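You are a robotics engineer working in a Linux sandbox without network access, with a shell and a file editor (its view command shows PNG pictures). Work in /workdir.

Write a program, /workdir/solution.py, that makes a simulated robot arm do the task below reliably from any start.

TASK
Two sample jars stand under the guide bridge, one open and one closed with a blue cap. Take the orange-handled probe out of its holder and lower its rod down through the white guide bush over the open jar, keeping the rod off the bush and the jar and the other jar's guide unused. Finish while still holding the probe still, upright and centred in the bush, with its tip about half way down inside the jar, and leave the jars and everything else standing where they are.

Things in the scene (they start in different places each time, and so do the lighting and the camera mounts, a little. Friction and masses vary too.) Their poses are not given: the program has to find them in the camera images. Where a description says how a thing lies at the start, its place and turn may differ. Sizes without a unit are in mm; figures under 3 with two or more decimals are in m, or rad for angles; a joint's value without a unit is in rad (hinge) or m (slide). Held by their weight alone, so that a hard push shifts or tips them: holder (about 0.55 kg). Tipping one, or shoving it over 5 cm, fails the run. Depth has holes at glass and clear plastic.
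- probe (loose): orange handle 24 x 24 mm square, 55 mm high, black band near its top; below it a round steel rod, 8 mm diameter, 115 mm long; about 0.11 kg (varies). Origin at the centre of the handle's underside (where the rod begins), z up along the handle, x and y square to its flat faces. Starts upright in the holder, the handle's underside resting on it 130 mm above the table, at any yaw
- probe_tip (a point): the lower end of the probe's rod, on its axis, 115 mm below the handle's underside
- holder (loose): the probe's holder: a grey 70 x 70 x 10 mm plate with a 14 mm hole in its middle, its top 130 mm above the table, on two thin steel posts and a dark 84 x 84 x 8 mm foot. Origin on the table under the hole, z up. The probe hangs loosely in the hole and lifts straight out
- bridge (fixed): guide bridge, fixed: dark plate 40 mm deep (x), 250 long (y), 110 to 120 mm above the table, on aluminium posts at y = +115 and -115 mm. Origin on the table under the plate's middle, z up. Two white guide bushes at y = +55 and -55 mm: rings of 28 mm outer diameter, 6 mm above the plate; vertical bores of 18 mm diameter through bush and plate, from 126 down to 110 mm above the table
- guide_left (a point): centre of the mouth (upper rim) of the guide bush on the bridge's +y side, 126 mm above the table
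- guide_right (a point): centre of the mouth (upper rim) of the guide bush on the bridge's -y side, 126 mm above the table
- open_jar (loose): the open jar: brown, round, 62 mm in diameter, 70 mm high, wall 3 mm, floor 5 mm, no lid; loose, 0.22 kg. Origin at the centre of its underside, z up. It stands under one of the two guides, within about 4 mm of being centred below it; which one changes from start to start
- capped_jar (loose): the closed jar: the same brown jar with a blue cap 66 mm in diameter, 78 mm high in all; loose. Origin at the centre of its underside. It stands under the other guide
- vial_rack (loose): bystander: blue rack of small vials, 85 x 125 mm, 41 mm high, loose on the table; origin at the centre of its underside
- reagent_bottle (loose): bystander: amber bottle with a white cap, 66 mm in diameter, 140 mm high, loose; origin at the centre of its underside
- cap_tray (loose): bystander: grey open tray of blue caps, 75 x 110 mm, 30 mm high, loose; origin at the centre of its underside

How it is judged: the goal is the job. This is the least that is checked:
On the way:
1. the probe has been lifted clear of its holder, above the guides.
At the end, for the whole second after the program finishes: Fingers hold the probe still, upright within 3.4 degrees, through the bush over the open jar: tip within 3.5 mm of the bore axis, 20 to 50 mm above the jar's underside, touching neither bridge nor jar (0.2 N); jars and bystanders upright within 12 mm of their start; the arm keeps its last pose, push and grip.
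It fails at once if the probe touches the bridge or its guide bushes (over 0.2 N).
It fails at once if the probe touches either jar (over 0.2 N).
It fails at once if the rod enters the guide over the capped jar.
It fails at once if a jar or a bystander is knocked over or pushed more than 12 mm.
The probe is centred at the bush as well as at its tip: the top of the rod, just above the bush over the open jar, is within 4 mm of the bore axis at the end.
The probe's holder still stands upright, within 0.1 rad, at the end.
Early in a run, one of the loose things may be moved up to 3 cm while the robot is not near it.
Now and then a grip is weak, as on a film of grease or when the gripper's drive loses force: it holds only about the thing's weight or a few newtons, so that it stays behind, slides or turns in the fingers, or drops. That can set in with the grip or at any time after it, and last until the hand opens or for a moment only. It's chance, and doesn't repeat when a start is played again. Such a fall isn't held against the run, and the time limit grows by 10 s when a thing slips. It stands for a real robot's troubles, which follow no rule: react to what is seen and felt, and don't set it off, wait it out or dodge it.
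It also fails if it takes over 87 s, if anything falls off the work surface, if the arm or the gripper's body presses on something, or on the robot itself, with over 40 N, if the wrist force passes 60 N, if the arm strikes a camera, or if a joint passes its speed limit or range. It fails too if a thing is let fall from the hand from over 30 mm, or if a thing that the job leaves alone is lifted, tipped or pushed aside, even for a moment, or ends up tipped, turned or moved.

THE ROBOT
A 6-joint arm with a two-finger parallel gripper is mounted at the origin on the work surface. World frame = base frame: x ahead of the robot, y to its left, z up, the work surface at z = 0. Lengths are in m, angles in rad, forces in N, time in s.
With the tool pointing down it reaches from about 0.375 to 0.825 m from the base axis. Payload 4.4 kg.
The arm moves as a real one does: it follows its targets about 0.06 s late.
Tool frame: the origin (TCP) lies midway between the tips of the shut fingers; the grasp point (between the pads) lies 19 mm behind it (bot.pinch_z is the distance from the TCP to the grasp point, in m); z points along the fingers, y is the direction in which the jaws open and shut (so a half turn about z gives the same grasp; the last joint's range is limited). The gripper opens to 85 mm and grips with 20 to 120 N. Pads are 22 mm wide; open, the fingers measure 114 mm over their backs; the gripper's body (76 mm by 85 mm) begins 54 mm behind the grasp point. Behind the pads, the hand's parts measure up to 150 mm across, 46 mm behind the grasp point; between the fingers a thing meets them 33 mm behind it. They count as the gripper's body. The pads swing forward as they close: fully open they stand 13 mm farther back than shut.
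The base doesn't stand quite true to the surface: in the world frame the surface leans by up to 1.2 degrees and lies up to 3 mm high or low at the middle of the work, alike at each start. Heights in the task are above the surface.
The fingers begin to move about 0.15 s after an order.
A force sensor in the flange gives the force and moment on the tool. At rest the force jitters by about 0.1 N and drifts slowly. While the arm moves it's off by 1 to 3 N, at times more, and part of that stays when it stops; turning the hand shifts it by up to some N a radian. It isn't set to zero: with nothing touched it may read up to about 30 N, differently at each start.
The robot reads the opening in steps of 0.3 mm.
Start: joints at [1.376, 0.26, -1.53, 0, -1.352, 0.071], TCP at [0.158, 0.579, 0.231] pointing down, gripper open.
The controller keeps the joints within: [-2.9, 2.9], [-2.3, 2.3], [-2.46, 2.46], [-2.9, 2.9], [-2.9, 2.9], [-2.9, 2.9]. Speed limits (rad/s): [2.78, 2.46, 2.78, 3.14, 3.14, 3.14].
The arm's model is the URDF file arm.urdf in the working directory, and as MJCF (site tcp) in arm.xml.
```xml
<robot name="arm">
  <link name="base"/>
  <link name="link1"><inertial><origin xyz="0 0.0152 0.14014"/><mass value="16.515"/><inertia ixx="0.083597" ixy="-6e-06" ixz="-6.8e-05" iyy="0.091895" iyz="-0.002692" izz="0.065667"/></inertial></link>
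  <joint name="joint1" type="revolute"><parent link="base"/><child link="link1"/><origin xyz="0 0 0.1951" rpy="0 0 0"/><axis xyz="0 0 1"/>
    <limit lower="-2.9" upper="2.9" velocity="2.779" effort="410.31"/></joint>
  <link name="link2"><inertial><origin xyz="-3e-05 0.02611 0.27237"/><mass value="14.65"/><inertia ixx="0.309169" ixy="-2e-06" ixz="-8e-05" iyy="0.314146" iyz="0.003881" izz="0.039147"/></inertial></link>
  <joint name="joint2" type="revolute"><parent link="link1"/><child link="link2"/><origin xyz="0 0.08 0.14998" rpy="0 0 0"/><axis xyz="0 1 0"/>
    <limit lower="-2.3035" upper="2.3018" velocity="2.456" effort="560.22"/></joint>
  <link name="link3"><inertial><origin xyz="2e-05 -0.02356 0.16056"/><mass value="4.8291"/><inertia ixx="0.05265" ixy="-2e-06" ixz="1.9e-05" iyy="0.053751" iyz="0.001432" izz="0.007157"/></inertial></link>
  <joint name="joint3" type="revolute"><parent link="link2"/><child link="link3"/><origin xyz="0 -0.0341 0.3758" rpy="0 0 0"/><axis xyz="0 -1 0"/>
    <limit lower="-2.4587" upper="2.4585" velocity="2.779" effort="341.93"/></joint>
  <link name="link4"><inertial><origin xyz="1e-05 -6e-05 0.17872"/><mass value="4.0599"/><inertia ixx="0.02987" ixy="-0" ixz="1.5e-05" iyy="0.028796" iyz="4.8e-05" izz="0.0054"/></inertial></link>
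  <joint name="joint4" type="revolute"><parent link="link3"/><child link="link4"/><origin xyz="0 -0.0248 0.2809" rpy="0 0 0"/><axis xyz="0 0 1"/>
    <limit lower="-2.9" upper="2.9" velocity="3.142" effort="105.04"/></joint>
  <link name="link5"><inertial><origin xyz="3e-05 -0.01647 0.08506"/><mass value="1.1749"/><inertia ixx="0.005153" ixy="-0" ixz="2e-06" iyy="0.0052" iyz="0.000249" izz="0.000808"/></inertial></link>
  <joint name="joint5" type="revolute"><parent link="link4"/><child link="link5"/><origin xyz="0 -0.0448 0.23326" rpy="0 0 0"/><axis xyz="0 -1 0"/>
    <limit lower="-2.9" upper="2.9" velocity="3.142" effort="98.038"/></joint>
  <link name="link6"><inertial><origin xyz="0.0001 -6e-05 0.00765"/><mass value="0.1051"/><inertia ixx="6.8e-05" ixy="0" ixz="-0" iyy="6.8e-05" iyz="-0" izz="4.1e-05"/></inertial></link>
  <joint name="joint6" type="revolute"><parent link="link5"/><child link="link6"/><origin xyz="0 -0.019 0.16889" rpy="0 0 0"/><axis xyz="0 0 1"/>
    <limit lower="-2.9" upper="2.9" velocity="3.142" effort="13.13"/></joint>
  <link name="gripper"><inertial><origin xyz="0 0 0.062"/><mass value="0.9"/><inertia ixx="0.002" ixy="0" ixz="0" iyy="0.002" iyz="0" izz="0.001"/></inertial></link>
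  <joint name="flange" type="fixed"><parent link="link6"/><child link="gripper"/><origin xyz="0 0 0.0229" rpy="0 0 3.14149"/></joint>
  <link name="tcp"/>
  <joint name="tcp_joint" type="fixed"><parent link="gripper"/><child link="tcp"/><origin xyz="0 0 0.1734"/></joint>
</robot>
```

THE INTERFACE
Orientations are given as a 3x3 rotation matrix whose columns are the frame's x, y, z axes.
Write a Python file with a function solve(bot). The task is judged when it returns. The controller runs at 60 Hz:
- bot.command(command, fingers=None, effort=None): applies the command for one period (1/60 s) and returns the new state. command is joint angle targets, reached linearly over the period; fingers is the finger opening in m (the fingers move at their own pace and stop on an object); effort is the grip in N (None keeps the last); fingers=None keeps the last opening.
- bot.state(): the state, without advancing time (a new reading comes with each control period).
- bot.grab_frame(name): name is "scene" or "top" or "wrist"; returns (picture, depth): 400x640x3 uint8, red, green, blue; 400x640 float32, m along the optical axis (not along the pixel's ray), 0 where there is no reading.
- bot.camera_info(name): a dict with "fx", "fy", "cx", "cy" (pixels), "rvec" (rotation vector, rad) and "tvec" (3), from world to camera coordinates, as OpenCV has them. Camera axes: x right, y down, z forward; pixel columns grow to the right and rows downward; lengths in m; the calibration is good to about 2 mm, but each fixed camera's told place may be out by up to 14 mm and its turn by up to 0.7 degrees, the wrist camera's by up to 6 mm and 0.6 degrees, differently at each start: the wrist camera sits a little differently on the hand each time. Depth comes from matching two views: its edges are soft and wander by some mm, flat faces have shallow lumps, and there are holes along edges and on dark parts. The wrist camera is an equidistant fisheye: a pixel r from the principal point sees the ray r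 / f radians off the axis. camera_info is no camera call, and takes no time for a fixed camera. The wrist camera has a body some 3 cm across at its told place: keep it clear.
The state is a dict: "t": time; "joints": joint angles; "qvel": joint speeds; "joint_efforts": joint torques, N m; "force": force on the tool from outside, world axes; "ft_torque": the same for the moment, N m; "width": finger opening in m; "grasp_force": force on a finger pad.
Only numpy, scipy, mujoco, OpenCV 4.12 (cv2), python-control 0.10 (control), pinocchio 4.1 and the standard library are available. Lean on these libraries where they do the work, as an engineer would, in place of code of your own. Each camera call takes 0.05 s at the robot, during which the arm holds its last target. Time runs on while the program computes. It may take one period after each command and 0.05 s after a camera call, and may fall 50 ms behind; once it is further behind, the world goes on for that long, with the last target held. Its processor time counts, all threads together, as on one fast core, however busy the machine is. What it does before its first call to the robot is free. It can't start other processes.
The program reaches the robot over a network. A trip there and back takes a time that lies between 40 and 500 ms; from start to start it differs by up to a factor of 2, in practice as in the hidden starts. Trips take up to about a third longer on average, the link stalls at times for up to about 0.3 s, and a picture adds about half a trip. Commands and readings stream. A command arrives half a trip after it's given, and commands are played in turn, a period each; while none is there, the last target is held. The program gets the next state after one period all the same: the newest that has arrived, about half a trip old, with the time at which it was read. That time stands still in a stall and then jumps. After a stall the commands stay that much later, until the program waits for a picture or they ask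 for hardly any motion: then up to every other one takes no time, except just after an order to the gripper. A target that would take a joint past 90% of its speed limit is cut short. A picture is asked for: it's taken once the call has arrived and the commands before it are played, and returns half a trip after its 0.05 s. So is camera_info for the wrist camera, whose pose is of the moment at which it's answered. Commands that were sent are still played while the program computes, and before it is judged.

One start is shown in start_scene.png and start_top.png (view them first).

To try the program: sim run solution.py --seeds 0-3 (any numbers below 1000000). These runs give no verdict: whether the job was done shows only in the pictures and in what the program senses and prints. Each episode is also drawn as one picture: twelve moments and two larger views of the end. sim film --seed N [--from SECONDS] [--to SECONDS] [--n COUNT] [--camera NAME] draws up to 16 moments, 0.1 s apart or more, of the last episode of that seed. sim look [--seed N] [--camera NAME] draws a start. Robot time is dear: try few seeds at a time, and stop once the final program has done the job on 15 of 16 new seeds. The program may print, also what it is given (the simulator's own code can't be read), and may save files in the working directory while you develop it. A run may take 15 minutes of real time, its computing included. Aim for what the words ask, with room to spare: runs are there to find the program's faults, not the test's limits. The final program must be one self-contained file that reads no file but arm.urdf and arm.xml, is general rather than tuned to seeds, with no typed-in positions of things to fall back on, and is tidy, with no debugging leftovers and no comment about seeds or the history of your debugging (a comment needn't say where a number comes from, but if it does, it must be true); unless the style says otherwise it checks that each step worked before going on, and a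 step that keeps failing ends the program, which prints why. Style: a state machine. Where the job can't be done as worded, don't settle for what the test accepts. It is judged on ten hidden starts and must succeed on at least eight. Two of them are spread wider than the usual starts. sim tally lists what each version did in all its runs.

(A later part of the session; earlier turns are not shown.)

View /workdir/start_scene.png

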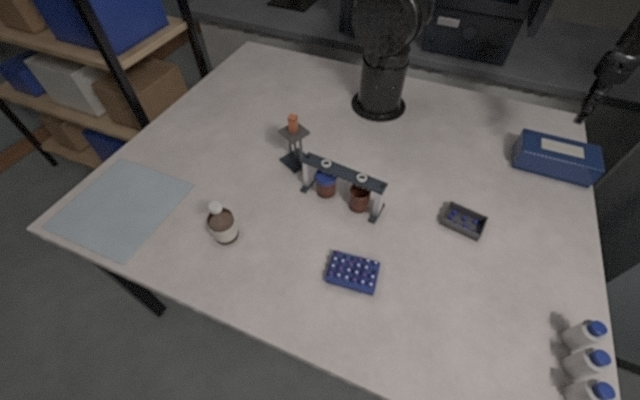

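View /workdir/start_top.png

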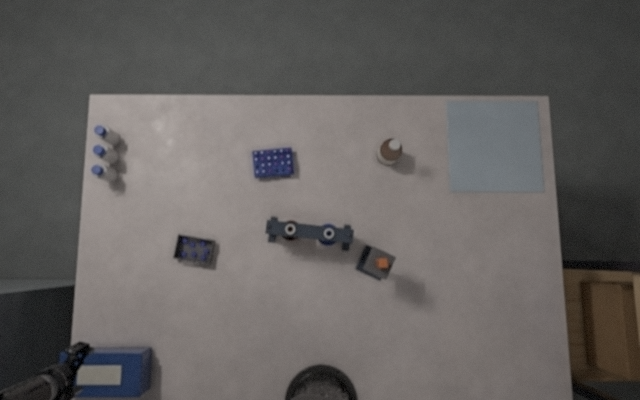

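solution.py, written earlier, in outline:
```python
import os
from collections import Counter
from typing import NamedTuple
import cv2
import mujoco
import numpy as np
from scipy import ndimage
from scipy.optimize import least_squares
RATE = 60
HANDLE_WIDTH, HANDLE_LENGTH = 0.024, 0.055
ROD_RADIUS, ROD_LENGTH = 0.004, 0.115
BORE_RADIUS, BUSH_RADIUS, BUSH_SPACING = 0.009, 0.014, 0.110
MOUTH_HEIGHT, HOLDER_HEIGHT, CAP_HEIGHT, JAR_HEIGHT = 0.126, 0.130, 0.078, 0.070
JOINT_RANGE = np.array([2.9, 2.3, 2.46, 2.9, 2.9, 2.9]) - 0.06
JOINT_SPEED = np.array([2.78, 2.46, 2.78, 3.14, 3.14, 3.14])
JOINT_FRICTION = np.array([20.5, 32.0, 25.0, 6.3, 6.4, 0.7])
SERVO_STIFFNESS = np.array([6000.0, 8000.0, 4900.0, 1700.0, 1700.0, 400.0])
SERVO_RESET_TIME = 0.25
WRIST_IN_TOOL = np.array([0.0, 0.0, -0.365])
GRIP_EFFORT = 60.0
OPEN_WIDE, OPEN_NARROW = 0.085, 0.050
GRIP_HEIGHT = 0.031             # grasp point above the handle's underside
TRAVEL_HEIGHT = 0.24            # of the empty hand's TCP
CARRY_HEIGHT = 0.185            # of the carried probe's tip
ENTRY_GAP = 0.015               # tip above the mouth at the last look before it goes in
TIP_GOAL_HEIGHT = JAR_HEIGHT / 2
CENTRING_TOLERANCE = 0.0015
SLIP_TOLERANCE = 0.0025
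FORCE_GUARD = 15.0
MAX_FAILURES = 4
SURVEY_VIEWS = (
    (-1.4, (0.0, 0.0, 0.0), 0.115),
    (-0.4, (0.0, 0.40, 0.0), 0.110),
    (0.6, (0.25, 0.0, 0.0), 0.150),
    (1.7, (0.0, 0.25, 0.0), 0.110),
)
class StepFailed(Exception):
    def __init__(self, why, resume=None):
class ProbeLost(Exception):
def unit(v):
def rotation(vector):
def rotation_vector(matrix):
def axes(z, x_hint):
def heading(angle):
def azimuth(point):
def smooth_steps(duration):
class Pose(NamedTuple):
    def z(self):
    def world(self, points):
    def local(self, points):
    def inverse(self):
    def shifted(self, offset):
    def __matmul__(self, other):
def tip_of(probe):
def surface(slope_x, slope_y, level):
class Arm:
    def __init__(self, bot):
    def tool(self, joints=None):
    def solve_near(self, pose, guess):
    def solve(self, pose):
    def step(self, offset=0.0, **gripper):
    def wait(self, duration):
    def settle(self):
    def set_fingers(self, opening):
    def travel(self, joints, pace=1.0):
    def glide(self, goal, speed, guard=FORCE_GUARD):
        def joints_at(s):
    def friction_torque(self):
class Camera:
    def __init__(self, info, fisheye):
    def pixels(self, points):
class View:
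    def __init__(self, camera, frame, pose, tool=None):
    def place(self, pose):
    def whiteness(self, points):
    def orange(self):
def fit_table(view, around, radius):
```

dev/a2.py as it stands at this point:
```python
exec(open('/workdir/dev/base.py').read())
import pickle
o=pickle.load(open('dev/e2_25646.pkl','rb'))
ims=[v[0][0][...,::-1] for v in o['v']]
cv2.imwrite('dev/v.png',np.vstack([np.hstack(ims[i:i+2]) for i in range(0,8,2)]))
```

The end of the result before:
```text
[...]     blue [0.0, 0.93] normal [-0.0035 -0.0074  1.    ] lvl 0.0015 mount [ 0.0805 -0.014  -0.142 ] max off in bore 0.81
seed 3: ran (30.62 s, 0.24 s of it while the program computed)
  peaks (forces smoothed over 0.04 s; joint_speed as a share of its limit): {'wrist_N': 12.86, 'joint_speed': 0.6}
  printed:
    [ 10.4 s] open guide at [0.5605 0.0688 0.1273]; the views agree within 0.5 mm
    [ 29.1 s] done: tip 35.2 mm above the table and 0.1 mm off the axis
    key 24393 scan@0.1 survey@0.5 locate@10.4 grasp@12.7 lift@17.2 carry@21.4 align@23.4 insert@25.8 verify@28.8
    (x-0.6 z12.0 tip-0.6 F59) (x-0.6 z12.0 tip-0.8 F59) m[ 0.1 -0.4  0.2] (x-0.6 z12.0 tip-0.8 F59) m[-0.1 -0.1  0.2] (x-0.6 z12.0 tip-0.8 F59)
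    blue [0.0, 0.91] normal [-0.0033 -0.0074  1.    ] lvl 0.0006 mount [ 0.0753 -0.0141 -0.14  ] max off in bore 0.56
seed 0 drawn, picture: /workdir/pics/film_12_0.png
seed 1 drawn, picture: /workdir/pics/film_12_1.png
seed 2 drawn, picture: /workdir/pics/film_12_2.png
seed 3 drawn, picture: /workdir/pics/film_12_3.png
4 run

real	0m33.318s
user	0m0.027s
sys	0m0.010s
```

```bash
cd /workdir; cat > dev/pl.py <<'E'
import sys;sys.path.insert(0,'/workdir')
from solution import *
exec(open('/workdir/dev/base.py').read())
import pickle,matplotlib.pyplot as plt
K=sys.argv[1:];fig,a=plt.subplots(len(K),2,figsize=(20,3.2*len(K)),squeeze=False,width_ratios=[2,1]);rows=[]
for i,k in enumerate(K):
    o=pickle.load(open(f'dev/r_{k}.pkl','rb'));L=[l for l in o['log'] if l[0] not in('scan','survey')];T=Pose(*o['table'])
    t=np.array([l[2]['t'] for l in L]);f=lambda q:T.local(Pose(*fk(q)).world([0,0,.07]))
    A=np.array([f(l[2]['joints']) for l in L]);G=np.array([f(l[1]) for l in L])
    a[i,0].plot(t,(A-G)[:,:2]*1e3,'.-',ms=2);a[i,0].set_ylim(-4,4);a[i,0].grid();a[i,0].twinx().plot(t,A[:,2],'k')
    a[i,1].plot(t,[np.r_[l[2]['force'],l[2]['grasp_force']/5,l[2]['width']*200] for l in L])
    F=[x for x in o['frames'] if x[1]=='wrist'][-4:]
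    rows.append(np.hstack([cv2.resize(x[2][0][165:275,285:395,::-1],None,fx=4,fy=4,interpolation=cv2.INTER_CUBIC) for x in F]))
plt.tight_layout();plt.savefig('dev/p.png');cv2.imwrite('dev/v.png',np.vstack(rows))
E
python dev/pl.py 25646 55352 11345 24393
```

View /workdir/dev/p.png

View /workdir/dev/v.png

View /workdir/pics/film_12_0.png

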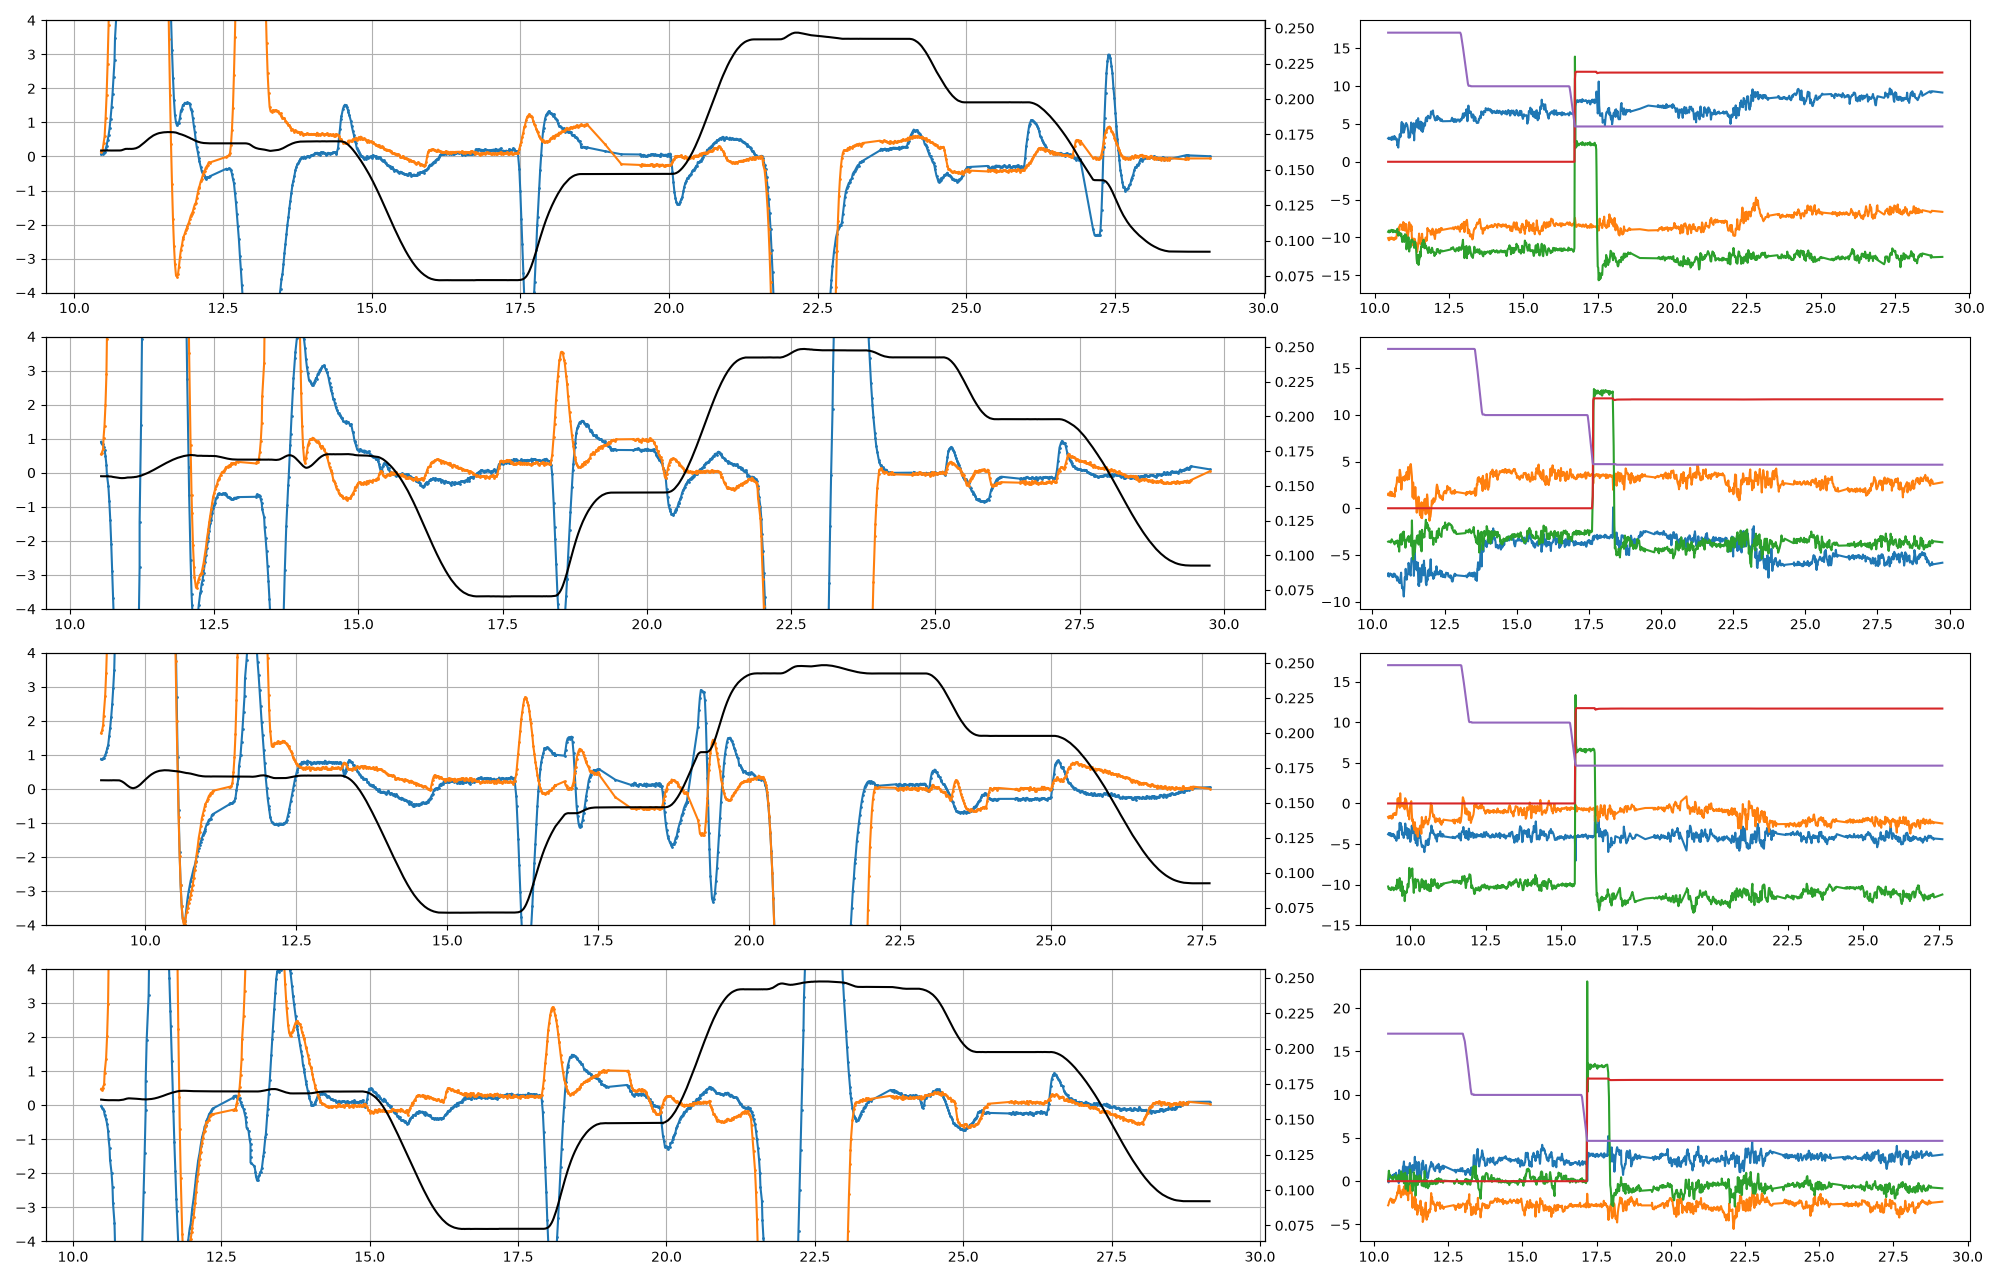

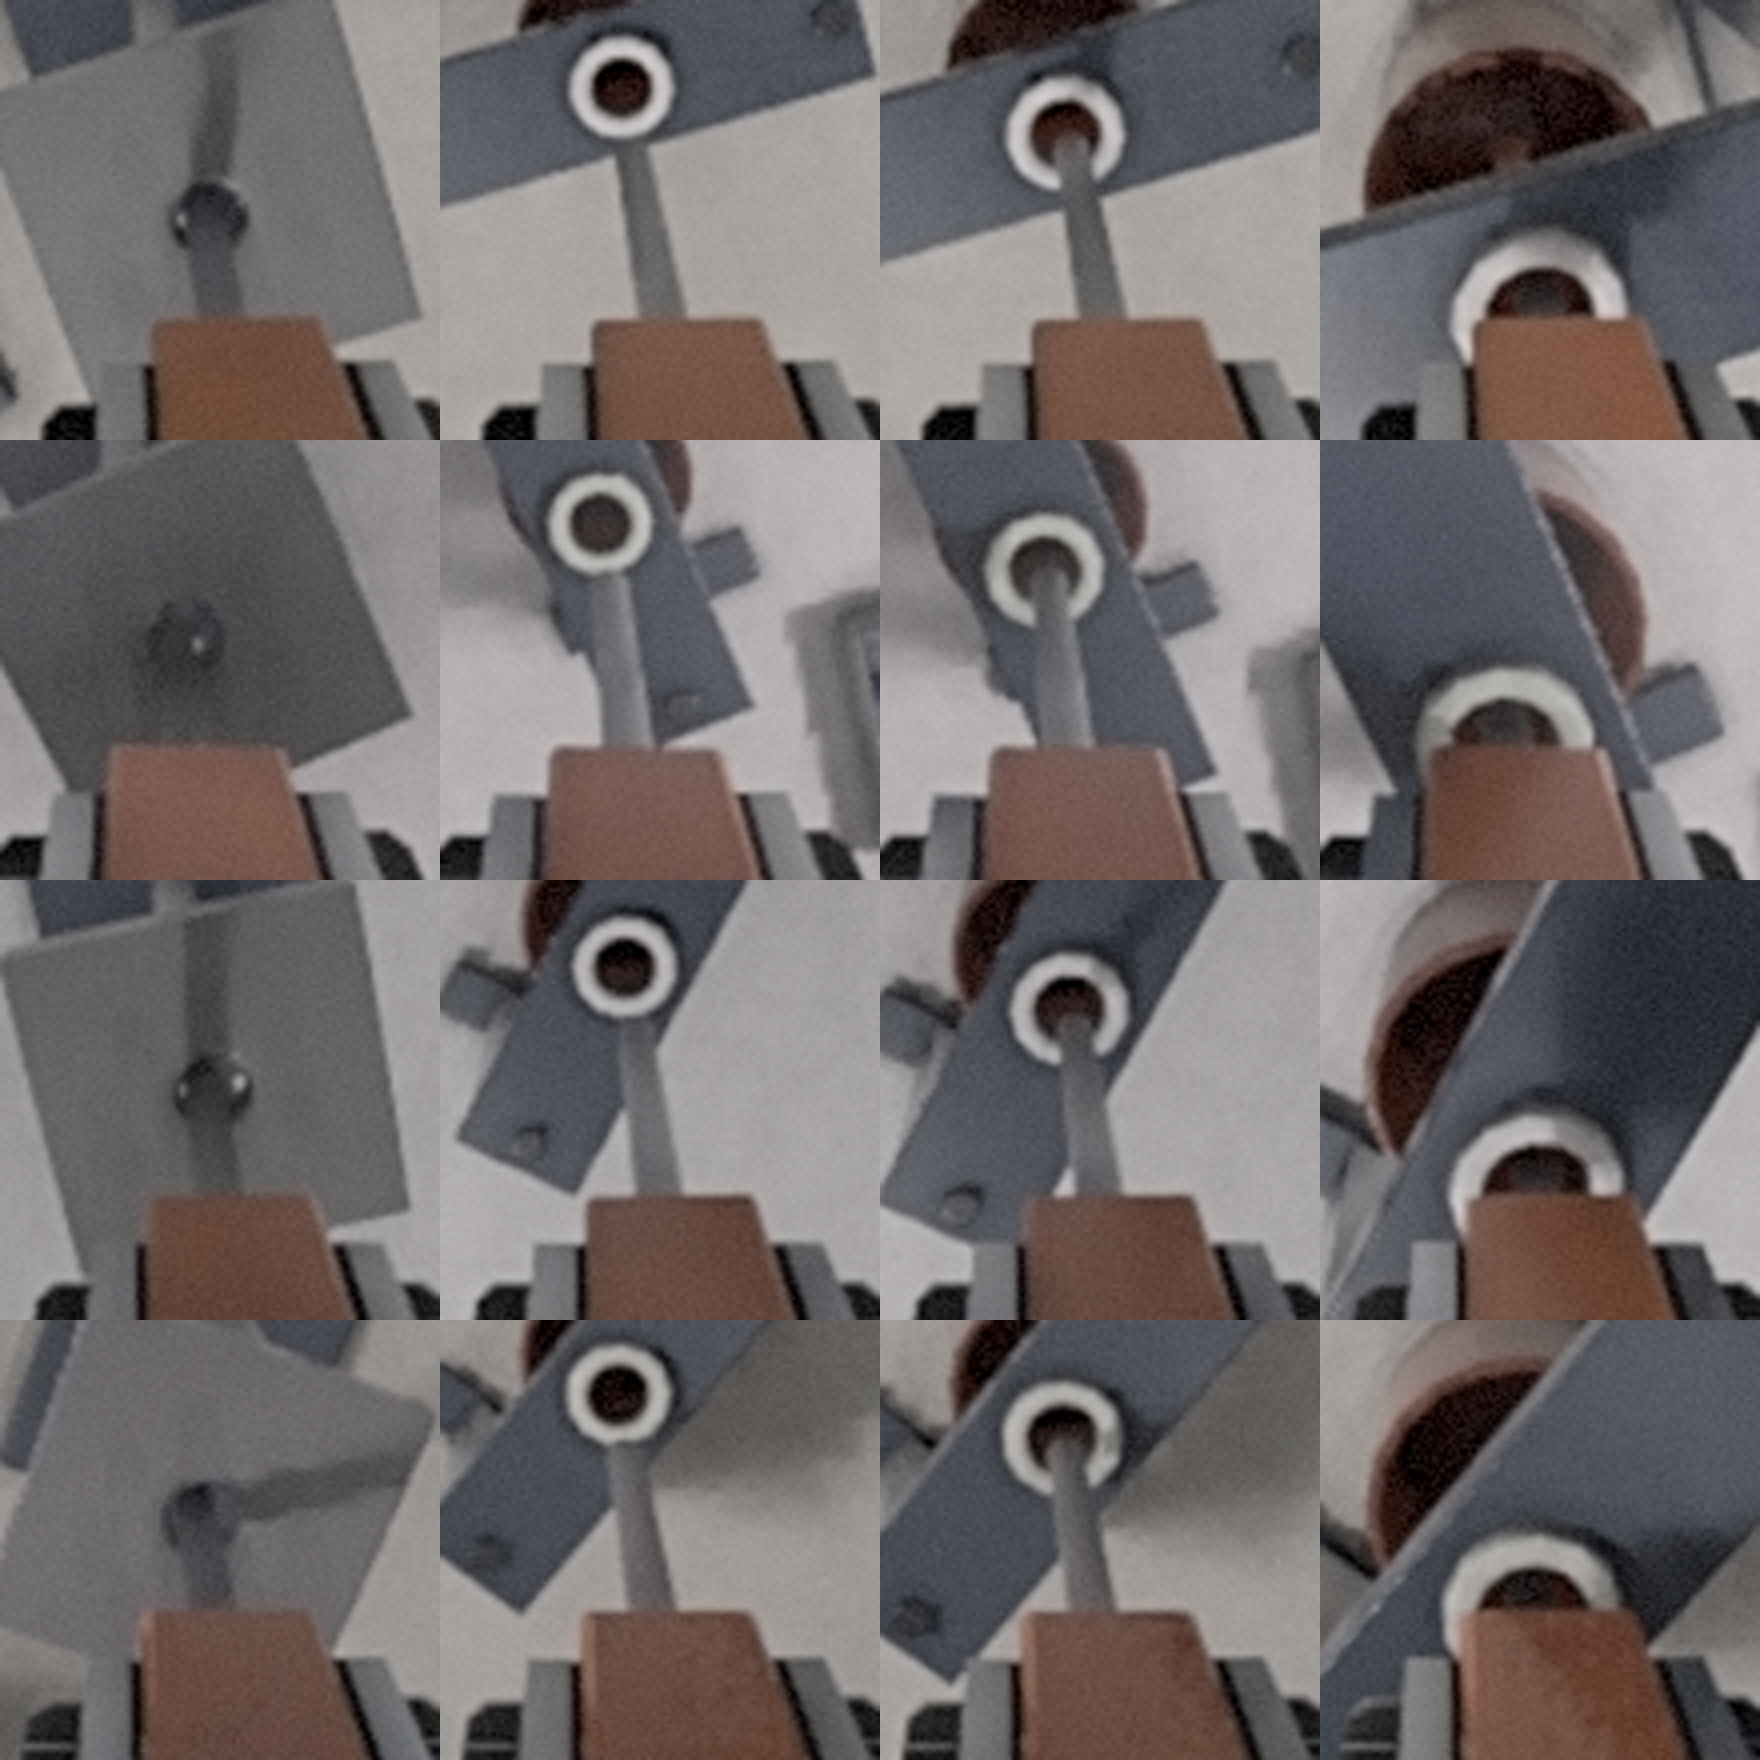

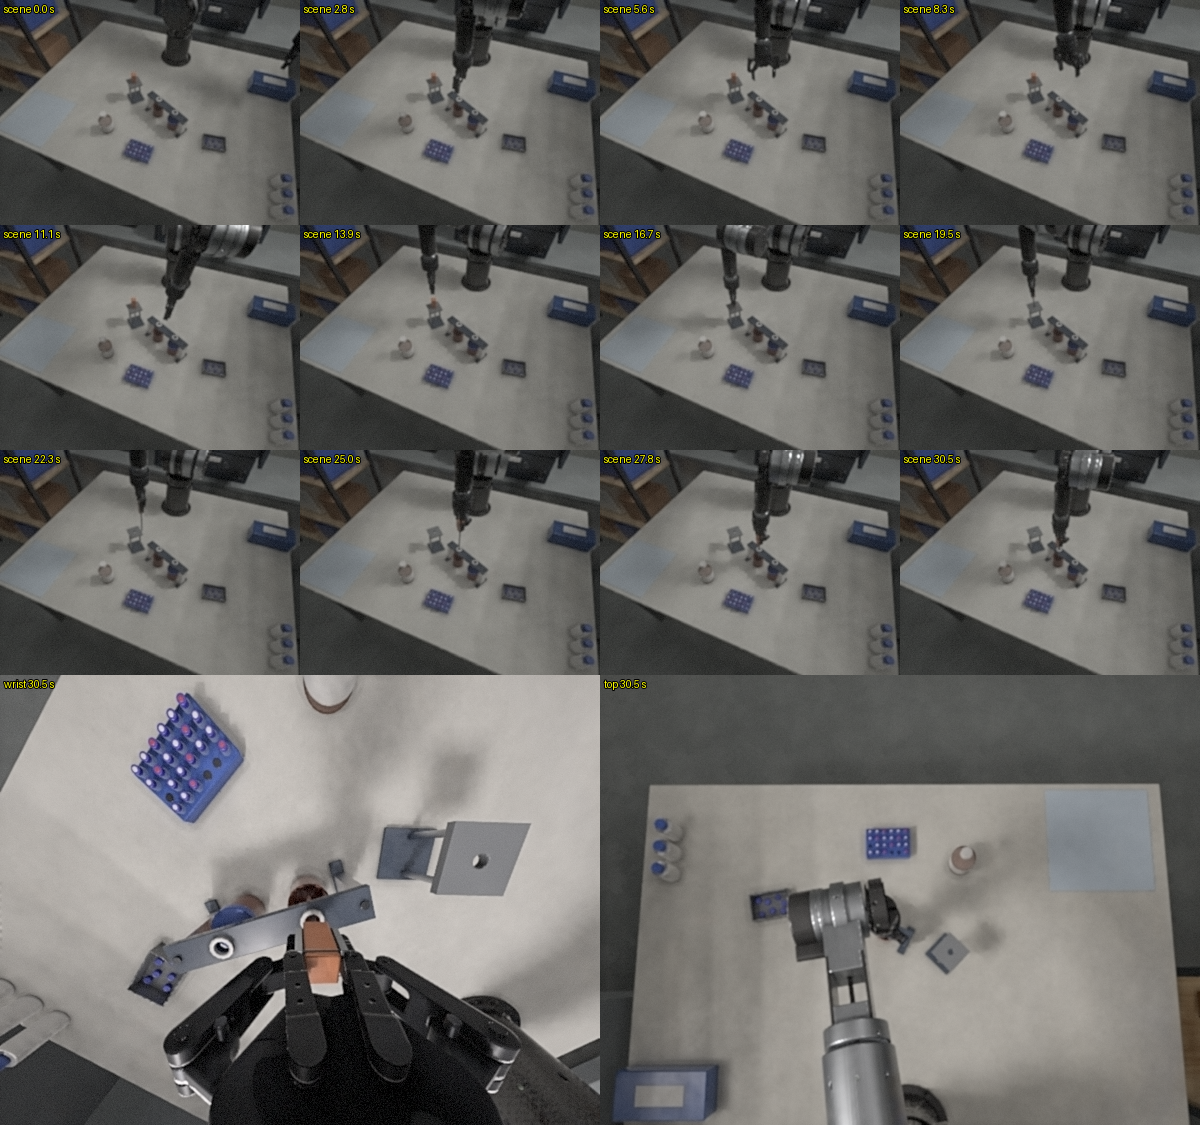

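```bash
cd /workdir; cat > dev/pj.py <<'E'
import sys
exec(open('/workdir/dev/base.py').read())
import pickle,matplotlib.pyplot as plt
fig,a=plt.subplots(6,2,figsize=(18,13))
for c,k in enumerate(sys.argv[1:]):
    o=pickle.load(open(f'dev/r_{k}.pkl','rb'));L=[l for l in o['log'] if l[0]=='lift'][:130]
    t=np.array([l[2]['t'] for l in L]);Q=np.array([l[2]['joints'] for l in L]);G=np.array([l[1] for l in L]);E=np.array([l[2]['joint_efforts'] for l in L])
    for i,q in enumerate(Q):
        D.qpos[:]=q;mujoco.mj_forward(M,D);E[i]-=D.qfrc_bias
    for r,j in enumerate((1,2,4)):
        a[2*r,c].plot(t,E[:,j],'.-');a[2*r+1,c].plot(t,(Q[:,j]-G[0,j])*1e3,t,(G[:,j]-G[0,j])*1e3);a[2*r+1,c].set_ylim(-25,25);a[2*r,c].grid();a[2*r+1,c].grid()
plt.tight_layout();plt.savefig('dev/p.png')
E
python dev/pj.py 25646 55352
```

View /workdir/dev/p.png

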